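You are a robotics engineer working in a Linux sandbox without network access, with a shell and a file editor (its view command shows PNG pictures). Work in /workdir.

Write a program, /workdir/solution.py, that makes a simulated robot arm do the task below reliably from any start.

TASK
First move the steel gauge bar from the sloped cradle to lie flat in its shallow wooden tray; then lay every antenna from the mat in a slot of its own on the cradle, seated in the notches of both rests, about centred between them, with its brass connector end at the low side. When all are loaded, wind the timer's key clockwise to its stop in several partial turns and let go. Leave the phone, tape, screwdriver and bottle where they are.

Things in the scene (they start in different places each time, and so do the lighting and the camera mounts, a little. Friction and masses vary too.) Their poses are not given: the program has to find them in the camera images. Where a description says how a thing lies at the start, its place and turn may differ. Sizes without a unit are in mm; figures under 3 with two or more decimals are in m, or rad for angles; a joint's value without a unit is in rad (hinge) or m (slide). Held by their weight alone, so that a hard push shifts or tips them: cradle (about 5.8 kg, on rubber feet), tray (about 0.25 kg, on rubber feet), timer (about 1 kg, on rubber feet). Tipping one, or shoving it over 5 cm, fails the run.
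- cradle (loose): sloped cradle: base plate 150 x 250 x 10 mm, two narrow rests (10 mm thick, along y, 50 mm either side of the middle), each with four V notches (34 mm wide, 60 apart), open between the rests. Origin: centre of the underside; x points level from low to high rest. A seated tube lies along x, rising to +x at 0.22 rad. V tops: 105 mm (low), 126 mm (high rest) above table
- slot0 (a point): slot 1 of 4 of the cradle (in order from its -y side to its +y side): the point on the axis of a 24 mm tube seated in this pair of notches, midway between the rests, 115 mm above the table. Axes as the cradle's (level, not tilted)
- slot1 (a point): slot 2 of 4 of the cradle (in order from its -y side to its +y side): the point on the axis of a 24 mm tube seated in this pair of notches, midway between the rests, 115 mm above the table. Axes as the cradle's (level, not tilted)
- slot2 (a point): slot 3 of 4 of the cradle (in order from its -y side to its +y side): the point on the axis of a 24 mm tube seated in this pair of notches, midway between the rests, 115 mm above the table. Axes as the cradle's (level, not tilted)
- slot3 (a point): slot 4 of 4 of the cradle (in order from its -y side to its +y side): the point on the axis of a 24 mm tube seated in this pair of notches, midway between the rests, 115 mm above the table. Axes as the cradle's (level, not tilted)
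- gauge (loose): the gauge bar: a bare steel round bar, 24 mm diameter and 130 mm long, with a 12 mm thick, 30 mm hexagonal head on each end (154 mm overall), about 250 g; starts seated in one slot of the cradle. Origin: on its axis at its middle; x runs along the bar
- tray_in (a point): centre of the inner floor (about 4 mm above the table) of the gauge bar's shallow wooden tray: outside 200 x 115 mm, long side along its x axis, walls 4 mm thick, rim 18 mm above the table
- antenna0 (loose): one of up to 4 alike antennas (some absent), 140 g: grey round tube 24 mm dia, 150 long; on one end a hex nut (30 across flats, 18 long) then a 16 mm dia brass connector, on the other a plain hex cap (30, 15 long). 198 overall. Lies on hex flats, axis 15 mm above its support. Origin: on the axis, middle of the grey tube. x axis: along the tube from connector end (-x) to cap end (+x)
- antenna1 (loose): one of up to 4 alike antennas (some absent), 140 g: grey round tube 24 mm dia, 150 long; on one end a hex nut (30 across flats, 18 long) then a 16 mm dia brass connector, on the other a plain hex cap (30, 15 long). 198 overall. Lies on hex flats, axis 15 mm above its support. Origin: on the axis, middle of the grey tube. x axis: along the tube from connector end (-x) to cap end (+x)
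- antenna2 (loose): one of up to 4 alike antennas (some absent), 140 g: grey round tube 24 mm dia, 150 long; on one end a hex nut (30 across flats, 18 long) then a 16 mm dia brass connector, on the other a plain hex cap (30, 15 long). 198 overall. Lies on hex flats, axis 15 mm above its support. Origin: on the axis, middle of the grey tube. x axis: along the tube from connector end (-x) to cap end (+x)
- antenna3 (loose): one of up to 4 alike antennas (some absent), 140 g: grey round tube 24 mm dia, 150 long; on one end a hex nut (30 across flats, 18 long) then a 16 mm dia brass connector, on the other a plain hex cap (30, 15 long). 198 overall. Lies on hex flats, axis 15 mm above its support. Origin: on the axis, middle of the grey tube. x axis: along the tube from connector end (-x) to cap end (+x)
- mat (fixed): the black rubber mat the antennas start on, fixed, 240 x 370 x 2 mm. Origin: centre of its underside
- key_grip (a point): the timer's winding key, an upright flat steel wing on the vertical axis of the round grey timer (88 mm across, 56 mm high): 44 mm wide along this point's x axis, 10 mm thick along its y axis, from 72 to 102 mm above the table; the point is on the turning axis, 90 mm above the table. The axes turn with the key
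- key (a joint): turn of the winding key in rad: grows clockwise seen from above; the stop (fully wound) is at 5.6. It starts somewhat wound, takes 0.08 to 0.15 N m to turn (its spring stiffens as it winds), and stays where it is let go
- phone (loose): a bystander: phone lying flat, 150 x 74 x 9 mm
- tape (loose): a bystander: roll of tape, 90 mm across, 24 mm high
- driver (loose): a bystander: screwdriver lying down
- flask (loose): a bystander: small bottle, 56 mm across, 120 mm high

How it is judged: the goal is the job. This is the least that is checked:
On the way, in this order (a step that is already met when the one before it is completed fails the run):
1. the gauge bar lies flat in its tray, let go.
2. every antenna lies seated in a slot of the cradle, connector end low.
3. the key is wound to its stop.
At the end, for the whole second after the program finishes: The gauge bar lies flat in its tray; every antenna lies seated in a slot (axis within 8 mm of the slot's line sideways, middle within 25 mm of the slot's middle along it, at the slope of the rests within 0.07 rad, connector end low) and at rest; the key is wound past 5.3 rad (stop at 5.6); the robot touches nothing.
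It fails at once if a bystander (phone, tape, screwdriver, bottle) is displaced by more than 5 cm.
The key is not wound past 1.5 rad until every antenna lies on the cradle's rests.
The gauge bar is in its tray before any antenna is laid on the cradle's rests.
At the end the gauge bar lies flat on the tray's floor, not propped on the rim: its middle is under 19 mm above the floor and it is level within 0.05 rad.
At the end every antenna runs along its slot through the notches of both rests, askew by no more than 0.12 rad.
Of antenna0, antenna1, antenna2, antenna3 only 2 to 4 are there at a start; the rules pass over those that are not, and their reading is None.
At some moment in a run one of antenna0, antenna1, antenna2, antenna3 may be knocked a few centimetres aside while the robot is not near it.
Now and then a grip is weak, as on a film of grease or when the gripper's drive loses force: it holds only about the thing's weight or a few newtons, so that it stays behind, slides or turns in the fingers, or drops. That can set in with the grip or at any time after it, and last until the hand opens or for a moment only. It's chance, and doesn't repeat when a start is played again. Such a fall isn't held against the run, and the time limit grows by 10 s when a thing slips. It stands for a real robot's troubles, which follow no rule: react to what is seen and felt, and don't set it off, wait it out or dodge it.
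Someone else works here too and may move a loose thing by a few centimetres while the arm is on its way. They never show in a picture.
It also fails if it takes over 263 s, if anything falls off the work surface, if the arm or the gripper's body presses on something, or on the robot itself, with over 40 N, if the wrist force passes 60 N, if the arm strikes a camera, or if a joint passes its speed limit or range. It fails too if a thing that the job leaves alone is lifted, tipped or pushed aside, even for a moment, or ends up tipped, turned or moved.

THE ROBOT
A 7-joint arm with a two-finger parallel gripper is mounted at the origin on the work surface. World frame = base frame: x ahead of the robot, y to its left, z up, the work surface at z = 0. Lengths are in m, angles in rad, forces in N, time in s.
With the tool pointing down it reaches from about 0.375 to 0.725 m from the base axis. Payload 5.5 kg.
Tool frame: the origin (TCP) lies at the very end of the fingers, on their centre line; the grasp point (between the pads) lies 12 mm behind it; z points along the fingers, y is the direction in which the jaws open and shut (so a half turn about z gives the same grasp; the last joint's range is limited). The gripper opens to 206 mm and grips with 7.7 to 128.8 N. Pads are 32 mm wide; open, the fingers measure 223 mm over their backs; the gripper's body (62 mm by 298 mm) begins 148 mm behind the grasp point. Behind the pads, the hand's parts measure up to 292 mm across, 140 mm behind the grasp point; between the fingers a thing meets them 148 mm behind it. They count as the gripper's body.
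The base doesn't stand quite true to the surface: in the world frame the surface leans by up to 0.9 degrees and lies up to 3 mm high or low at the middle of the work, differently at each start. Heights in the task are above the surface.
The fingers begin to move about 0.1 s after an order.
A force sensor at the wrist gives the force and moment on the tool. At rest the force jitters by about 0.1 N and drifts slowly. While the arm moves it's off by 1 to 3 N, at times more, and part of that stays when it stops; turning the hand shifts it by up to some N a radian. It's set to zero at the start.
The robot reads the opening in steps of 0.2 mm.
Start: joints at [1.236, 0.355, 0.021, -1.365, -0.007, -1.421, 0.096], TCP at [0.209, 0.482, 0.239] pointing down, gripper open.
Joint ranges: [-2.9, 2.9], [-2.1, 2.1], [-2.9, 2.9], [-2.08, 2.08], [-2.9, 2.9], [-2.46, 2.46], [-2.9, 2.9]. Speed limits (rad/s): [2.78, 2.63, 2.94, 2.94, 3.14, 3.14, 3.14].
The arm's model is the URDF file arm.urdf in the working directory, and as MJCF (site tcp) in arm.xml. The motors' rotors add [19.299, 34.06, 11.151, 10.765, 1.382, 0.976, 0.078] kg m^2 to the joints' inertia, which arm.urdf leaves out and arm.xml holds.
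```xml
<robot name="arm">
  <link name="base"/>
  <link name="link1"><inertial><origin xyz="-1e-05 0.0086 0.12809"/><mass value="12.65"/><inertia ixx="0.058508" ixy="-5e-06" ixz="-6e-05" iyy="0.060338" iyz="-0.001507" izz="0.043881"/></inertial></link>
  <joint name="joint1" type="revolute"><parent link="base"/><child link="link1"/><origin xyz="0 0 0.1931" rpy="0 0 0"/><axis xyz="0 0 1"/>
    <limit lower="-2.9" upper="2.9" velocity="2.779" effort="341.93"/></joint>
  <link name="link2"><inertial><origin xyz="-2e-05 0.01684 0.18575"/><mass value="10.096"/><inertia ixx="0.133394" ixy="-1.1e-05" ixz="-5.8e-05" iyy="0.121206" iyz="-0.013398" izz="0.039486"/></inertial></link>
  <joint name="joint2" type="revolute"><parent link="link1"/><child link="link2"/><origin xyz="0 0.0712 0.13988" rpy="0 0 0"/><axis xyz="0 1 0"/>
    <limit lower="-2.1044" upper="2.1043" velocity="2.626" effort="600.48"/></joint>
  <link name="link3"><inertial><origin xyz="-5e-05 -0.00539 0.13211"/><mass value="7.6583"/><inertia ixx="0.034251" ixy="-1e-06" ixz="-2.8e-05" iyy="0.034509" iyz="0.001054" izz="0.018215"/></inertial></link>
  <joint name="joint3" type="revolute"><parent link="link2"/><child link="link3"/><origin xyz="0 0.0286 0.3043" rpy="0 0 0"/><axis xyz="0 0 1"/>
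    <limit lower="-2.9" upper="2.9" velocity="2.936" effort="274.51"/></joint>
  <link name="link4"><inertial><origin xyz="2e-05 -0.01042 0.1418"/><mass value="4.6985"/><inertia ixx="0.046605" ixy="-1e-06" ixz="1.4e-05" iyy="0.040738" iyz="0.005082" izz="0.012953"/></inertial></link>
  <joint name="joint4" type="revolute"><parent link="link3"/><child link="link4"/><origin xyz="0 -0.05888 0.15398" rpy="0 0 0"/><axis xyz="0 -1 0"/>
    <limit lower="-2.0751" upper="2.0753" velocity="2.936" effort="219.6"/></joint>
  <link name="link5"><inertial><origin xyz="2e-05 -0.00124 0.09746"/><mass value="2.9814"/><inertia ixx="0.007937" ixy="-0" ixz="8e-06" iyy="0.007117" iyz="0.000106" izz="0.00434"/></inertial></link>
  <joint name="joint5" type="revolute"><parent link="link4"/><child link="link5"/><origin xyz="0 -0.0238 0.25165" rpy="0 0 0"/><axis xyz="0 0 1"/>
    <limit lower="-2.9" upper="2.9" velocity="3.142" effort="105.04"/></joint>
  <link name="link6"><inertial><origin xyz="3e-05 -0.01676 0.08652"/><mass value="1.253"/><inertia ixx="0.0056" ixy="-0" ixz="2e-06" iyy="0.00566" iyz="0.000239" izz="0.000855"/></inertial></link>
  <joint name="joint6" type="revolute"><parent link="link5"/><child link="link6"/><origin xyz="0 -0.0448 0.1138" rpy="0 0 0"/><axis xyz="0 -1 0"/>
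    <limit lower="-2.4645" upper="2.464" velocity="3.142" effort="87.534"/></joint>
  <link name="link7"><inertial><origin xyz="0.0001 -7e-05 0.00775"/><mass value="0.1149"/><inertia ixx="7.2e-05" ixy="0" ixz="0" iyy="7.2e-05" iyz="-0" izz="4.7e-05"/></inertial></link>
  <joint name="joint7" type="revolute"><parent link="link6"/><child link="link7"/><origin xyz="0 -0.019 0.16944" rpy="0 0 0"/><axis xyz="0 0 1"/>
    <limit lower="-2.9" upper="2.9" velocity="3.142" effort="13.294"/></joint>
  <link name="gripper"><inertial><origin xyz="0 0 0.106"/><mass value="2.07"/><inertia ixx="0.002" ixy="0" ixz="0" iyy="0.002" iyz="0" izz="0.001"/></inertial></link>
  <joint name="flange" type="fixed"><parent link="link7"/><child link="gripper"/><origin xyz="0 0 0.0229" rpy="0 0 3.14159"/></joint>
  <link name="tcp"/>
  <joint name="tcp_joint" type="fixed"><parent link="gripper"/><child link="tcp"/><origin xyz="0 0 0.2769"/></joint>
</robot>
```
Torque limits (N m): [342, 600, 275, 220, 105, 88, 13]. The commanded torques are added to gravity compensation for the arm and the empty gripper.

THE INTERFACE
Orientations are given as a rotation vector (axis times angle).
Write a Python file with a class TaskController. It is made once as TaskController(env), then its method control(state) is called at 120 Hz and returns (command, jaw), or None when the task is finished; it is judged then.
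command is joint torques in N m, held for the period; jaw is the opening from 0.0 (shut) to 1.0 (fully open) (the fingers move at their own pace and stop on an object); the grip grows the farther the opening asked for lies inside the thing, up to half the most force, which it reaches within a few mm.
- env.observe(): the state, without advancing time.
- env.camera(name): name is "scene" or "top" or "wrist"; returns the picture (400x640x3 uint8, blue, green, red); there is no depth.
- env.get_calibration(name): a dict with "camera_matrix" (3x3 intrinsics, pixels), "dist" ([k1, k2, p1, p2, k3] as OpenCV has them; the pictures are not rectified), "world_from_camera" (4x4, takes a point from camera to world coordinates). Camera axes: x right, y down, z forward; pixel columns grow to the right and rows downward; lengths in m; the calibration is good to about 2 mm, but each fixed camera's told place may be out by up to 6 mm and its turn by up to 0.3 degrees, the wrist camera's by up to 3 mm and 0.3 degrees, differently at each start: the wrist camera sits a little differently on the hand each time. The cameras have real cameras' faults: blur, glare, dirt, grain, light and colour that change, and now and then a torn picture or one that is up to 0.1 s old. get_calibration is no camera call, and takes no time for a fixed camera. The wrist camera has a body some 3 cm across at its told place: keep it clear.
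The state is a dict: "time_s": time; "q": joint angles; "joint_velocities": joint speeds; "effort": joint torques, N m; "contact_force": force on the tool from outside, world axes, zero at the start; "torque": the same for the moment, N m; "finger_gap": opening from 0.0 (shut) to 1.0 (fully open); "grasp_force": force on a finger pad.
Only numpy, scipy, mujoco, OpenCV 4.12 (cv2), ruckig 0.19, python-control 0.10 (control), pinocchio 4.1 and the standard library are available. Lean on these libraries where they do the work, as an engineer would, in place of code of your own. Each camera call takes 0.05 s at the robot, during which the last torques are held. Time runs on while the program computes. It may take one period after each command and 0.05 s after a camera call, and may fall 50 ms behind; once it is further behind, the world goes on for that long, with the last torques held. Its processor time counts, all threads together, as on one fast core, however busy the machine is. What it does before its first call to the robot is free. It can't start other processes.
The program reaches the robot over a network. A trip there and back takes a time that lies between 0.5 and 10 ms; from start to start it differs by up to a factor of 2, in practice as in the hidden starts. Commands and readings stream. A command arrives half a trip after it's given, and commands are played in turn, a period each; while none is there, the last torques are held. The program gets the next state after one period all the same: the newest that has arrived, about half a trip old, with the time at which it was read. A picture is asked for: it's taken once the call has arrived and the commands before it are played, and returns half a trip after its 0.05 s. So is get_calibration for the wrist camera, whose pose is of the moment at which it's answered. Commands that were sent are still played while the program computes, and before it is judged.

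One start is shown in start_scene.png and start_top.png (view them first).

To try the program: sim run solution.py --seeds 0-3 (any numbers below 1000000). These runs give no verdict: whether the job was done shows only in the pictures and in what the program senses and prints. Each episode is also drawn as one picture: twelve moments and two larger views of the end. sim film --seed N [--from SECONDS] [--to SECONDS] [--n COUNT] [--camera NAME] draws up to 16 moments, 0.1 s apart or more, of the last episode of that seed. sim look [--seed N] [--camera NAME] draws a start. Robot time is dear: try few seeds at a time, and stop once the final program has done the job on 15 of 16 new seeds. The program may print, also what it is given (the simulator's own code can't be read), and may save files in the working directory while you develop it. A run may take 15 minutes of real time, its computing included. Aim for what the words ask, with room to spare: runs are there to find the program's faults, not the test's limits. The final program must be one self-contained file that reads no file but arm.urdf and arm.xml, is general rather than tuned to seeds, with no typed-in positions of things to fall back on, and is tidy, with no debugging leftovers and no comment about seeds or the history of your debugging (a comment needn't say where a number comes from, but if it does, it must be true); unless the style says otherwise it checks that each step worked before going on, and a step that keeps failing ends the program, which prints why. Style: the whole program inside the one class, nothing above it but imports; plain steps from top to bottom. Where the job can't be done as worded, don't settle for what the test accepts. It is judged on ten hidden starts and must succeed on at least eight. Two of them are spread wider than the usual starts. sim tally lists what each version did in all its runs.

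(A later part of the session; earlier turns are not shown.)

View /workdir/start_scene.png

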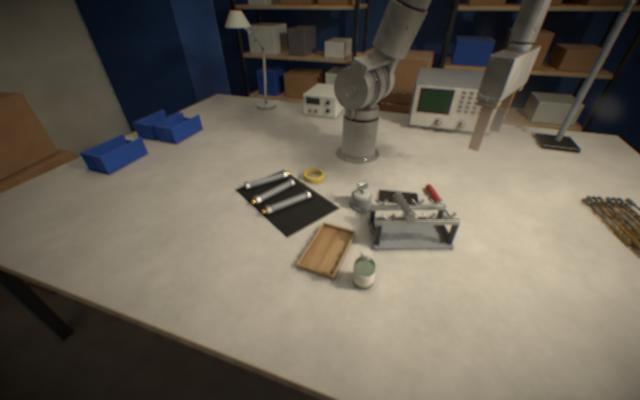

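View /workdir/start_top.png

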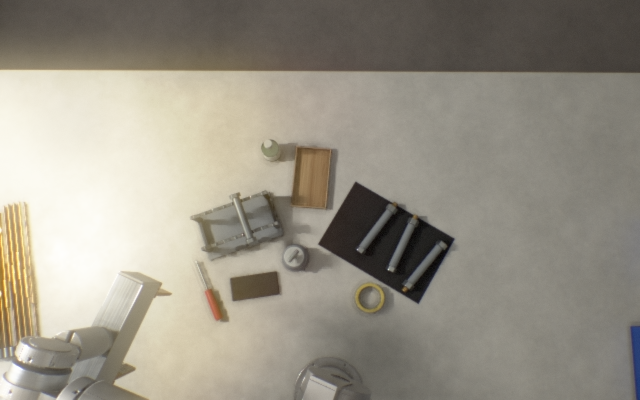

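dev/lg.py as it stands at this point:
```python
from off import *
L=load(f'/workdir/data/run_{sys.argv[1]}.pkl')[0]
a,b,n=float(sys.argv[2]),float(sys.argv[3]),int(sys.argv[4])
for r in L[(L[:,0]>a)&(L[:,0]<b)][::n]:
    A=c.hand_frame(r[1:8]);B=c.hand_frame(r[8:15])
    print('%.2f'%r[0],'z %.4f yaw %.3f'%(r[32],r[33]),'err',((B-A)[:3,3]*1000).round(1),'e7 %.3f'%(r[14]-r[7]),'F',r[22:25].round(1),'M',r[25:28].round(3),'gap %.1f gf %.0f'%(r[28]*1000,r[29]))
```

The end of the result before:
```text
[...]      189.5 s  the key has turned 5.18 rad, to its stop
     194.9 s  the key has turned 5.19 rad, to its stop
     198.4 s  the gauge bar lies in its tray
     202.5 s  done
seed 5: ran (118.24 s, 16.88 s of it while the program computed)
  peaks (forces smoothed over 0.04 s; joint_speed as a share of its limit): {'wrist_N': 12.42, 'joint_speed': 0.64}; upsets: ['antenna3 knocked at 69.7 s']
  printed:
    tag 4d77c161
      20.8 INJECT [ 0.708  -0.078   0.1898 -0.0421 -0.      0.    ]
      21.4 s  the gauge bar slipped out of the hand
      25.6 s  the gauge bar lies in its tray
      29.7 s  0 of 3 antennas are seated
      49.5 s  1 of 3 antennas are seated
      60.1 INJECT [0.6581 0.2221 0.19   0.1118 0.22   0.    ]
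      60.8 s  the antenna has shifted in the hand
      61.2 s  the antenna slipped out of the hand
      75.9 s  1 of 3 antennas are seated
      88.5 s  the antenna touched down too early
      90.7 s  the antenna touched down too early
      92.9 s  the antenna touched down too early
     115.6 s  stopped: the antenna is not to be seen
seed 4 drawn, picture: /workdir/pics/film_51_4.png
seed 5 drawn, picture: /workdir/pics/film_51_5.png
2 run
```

```bash
cd /workdir; awk '$1>70&&$1<93' data/run_44094f07.txt | grep -v "   bar"| cut -c1-220| sed 's/np.float64//g'; python dev/lg.py 44094f07 76.4 79.3 16 | cut -d' ' -f1,3,5- | sed 's/err.*F/F/';  awk '$1>60' data/run_4d77c161.txt | cut -c1-190| sed 's/np.float64//g'
```

```text
  72.6 bars antenna [ 0.4126 -0.5055  0.0118  2.615   0.0023] 0.562 [25, 26]
  72.6 bars antenna [ 0.3825 -0.4527  0.0118  2.6412 -0.0188] 0.539 [25, 26]
  72.6 SAY 2 of 4 antennas are seated
  72.6 grip {'merit': (-0.01379453643939002), 'offset': (0.0), 'gap': (0.029), 'cramped': np.True_, 'free_side': np.int64(1)}
  75.5 find antenna [ 0.4128 -0.5064  0.0118  2.6178  0.0023] 0.48 [27]
  75.5 SAY there is no room for a finger beside the antenna
  78.0 move stopped [ 0.4055 -0.519   0.0164 -0.5238 -0.0023  0.    ] goal [ 0.4055 -0.519   0.0088 -0.5238 -0.0023] F [ 1.0895  1.5592 10.135 ] M [ 1.0132 -0.5594 -0.0248]
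  78.5 move stopped [ 0.4046 -0.5205  0.0172 -0.5238 -0.0023  0.    ] goal [ 0.3955 -0.5363  0.0172 -0.5238 -0.0023] F [ 5.0024  3.2049 16.7912] M [ 2.3738 -2.0925 -0.0984]
  82.5 bars antenna [ 0.4118 -0.5062  0.012   2.6209 -0.0088] 0.571 [28, 29]
  82.5 bars antenna [ 0.3829 -0.4527  0.0125  2.6383 -0.0204] 0.535 [28, 29]
  82.5 SAY 2 of 4 antennas are seated
  82.5 grip {'merit': (-0.012730802186309252), 'offset': (0.0), 'gap': (0.029), 'cramped': np.True_, 'free_side': np.int64(1)}
  85.5 find antenna [ 0.4119 -0.5073  0.012   2.6235 -0.0088] 0.485 [30]
  85.5 SAY there is no room for a finger beside the antenna
  87.9 move stopped [ 0.4046 -0.5199  0.0165 -0.5181  0.0088  0.    ] goal [ 0.4047 -0.5199  0.009  -0.5181  0.0088] F [ 0.6954  1.871  14.1114] M [ 1.2427 -0.4637 -0.0136]
  88.5 move stopped [ 0.4031 -0.5225  0.0173 -0.5181  0.0088  0.    ] goal [ 0.3947 -0.5372  0.0173 -0.5181  0.0088] F [ 5.0714  6.0505 20.0618] M [ 3.2301 -2.1002 -0.033 ]
  92.5 bars antenna [ 0.4118 -0.5062  0.012   2.6223 -0.0137] 0.574 [31, 32]
  92.5 bars antenna [ 0.3828 -0.4528  0.0123  2.6398 -0.0198] 0.536 [31, 32]
  92.5 SAY 2 of 4 antennas are seated
  92.5 grip {'merit': (-0.012732773727909461), 'offset': (0.0), 'gap': (0.029), 'cramped': np.True_, 'free_side': np.int64(1)}
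76.41 0.0549 -0.526 F [-0.2 -0.9  1. ] M [ 0.061 -0.067 -0.01 ] gap 50.0 gf 0
76.54 0.0474 -0.525 F [ 0.1 -1.5 -0.3] M [-0.038 -0.    -0.008] gap 50.0 gf 0
76.68 0.0412 -0.524 F [-1.1 -1.9 -1.3] M [-0.113  0.095 -0.007] gap 50.0 gf 0
76.81 0.0408 -0.524 F [-0.1 -0.8 -0. ] M [-0.006 -0.004 -0.006] gap 50.0 gf 0
76.94 0.0387 -0.524 F [-0.5 -0.6 -0.6] M [-0.018  0.014 -0.011] gap 50.0 gf 0
77.07 0.0350 -0.524 F [-0.6 -1.  -0.4] M [-0.006  0.019 -0.006] gap 50.0 gf 0
77.21 0.0313 -0.524 F [-0.5 -1.  -0.1] M [ 0.006  0.016 -0.011] gap 50.0 gf 0
77.34 0.0275 -0.524 F [-0.3 -1.2 -0. ] M [-0.01   0.016 -0.016] gap 50.0 gf 0
77.47 0.0238 -0.524 F [-0.1 -1.   0.2] M [-0.005  0.005 -0.01 ] gap 50.0 gf 0
77.61 0.0201 -0.524 F [-0.2 -0.8 -0.2] M [-0.01   0.007 -0.01 ] gap 50.0 gf 0
77.74 0.0169 -0.524 F [-0.6 -0.8 -0.1] M [ 0.12  -0.042 -0.014] gap 50.0 gf 1
77.88 0.0168 -0.524 F [-0.3 -0.4  1.7] M [ 0.215 -0.043 -0.015] gap 50.0 gf 1
78.01 0.0164 -0.524 F [-0.5  2.6 10. ] M [1.222 0.016 0.034] gap 50.0 gf 4
78.14 0.0169 -0.524 F [0.2 1.  7.3] M [ 0.821 -0.205 -0.002] gap 50.0 gf 3
78.28 0.0172 -0.524 F [0.1 0.8 2.9] M [ 0.545 -0.112 -0.003] gap 50.0 gf 2
78.41 0.0172 -0.524 F [3.  3.5 6.2] M [ 1.45  -1.064 -0.048] gap 50.0 gf 4
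78.54 0.0172 -0.524 F [-2.  -3.2  7.2] M [ 0.371 -0.181 -0.032] gap 50.1 gf 3
78.68 0.0172 -0.524 F [ 0.2 -1.1 -0.5] M [ 0.009 -0.035 -0.004] gap 50.0 gf 0
78.81 0.0172 -0.524 F [-0.3 -1.2 -0.1] M [-0.028  0.007 -0.014] gap 50.0 gf 0
78.94 0.0179 -0.524 F [-0.  -1.3 -2. ] M [-0.022 -0.02  -0.014] gap 50.0 gf 0
79.07 0.0297 -0.524 F [-0.6 -0.9 -1.8] M [-0.007  0.012 -0.008] gap 50.0 gf 0
79.21 0.0591 -0.524 F [-0.6 -1.  -2.3] M [-0.007  0.025 -0.015] gap 50.0 gf 0
  60.8 SAY the antenna has shifted in the hand
  60.8 hold True 1 -0.028 0.021 -0.35 antenna [ 0.6263  0.2186  0.1922  0.1118 -0.13  ] 0.0 [21]
  60.8 find cradle [0.6589 0.1926 0.0033 0.1086 0.    ] 0.252 [21]
  61.2 move stopped [0.6581 0.2221 0.1776 0.1118 0.22   0.    ] goal [0.6581 0.2221 0.19   0.1118 0.22  ] F [0.6517 0.131  1.1409] M [-0.0162  0.4148  0.0082]
  61.2 SAY the antenna slipped out of the hand
  64.7 find cradle [0.6586 0.1921 0.0024 0.1076 0.    ] 0.221 [22, 23]
  64.7    bar antenna [0.65   0.2801 0.1141 0.1103 0.2152] 0.443
  64.7    bar antenna [0.6377 0.2183 0.1115 0.1099 0.2352] 0.36
  64.7 seated [0.0009 0.0884 0.1117 0.0028 0.2152]
  67.3 find cradle [0.6586 0.1921 0.0021 0.1086 0.    ] 0.225 [24, 25]
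  67.3    bar antenna [0.6372 0.2183 0.1114 0.1111 0.2443] 0.294
  67.3    bar antenna [0.6372 0.2183 0.1111 0.1107 0.2455] 0.291
  71.8 find tray [ 0.7073 -0.0772 -0.0006 -0.034   0.    ] 0.475 [26, 27]
  71.8    bar antenna [ 0.6939 -0.1373  0.0782  6.2369 -0.0285] 0.234
  71.8    bar antenna [ 0.7093 -0.138   0.0779  6.2339 -0.0377] 0.233
  75.9    bar antenna [ 0.4327 -0.4441  0.009   2.4243  0.012 ] 0.57
  75.9    bar antenna [ 0.435  -0.4413  0.0309  2.3764  0.2953] 0.32
  75.9    bar antenna [ 0.4327 -0.4442  0.0088  2.4266  0.0091] 0.57
  75.9    bar antenna [ 0.4146 -0.4482  0.0602  2.3301  0.4152] 0.23
  75.9    bar gauge bar [ 0.4245 -0.4367  0.0096  2.4285 -0.0067] 0.345
  75.9 bars antenna [ 0.4327 -0.4442  0.0088  2.4266  0.0091] 0.57 [28, 29]
  75.9 SAY 1 of 3 antennas are seated
  75.9 grip {'merit': (0.009049999999999999), 'offset': (0.0), 'gap': (0.05), 'cramped': np.False_, 'free_side': np.int64(-1)}
  79.5 find antenna [ 0.4329 -0.4448  0.0088  2.4172  0.0091] 0.423 [30]
  83.8 hold False -1 0.000 0.011 -0.00 antenna [ 0.4329 -0.4448  0.201   2.4172  0.0091] 0.0 [31]
  87.2 hold False -1 0.000 0.011 -0.00 antenna [0.6554 0.2219 0.1871 6.3917 0.22  ] 0.0 [32]
  87.2 find cradle [0.6595 0.1928 0.0021 0.1093 0.    ] 0.267 [32]
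  88.5 move stopped [ 0.6586  0.2229  0.1322  3.2509 -0.22    0.5   ] goal [ 0.6586  0.2229  0.1144  3.2509 -0.22  ] F [-6.3753 -0.6381 16.6807] M [0.0639 0.9019 0.0579]
  88.5 SAY the antenna touched down too early
  89.4 hold False -1 0.000 0.011 -0.00 antenna [0.6562 0.2226 0.1871 6.3925 0.22  ] 0.0 [33]
  89.4 find cradle [0.6595 0.1929 0.0021 0.109  0.    ] 0.279 [33]
  90.7 move stopped [ 0.6587  0.223   0.1322  3.2506 -0.22    0.5   ] goal [ 0.6587  0.223   0.1144  3.2506 -0.22  ] F [-5.6382 -1.0607 15.584 ] M [ 0.0158  0.8114 -0.0167]
  90.7 SAY the antenna touched down too early
  91.6 hold False -1 0.000 0.011 -0.00 antenna [0.6563 0.2227 0.1871 6.3922 0.22  ] 0.0 [34]
  91.6 find cradle [0.6596 0.193  0.0021 0.1091 0.    ] 0.275 [34]
  92.9 move stopped [ 0.6587  0.2231  0.1322  3.2507 -0.22    0.5   ] goal [ 0.6587  0.2231  0.1144  3.2507 -0.22  ] F [-5.9085 -0.6612 13.9826] M [0.1105 0.8986 0.0022]
  92.9 SAY the antenna touched down too early
  93.8 hold False -1 0.000 0.011 -0.00 antenna [0.6563 0.2228 0.1871 6.3923 0.22  ] 0.0 [35]
  93.8 find cradle [0.6596 0.1929 0.0021 0.109  0.    ] 0.271 [35]
  95.1 move stopped [ 0.6587  0.223   0.1322  3.2505 -0.22    0.5   ] goal [ 0.6587  0.223   0.1144  3.2505 -0.22  ] F [-5.3208 -0.5968 13.9162] M [0.1169 0.8753 0.0014]
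 100.2 find cradle [0.6587 0.1921 0.002  0.1086 0.    ] 0.192 [36, 37]
 100.2    bar antenna [0.6498 0.2802 0.1135 0.1135 0.2117] 0.401
 100.2    bar antenna [0.6369 0.225  0.1085 0.0937 0.2323] 0.281
 100.2 seated [0.0008 0.0886 0.1115 0.0049 0.2117]
 102.8 find cradle [0.6586 0.1919 0.0016 0.106  0.    ] 0.193 [38, 39]
 102.8    bar antenna [0.635  0.2228 0.1167 0.1599 0.3166] 0.234
 102.8    bar antenna [0.6349 0.2228 0.1161 0.1585 0.3125] 0.236
 102.8    bar antenna [0.6473 0.2265 0.1295 0.1189 0.1252] 0.257
 107.3 find tray [ 0.7073 -0.079  -0.0006 -0.054   0.    ] 0.494 [40, 41]
 107.3    bar antenna [ 0.6934 -0.1374  0.0786  6.2325 -0.0408] 0.235
 107.3    bar antenna [ 0.7079 -0.1383  0.0777  6.2357 -0.0309] 0.228
 107.3    bar antenna [ 0.6933 -0.1375  0.0782  6.2324 -0.0414] 0.234
 111.5    bar antenna [ 0.6885 -0.141   0.0082  3.1046  0.0166] 0.227
 111.5    bar antenna [ 0.6006 -0.1974  0.0819  5.7074  0.0135] 0.224
 111.5    bar antenna [ 0.6885 -0.1409  0.0079  3.1034  0.0141] 0.229
 115.6 SAY stopped: the antenna is not to be seen
```

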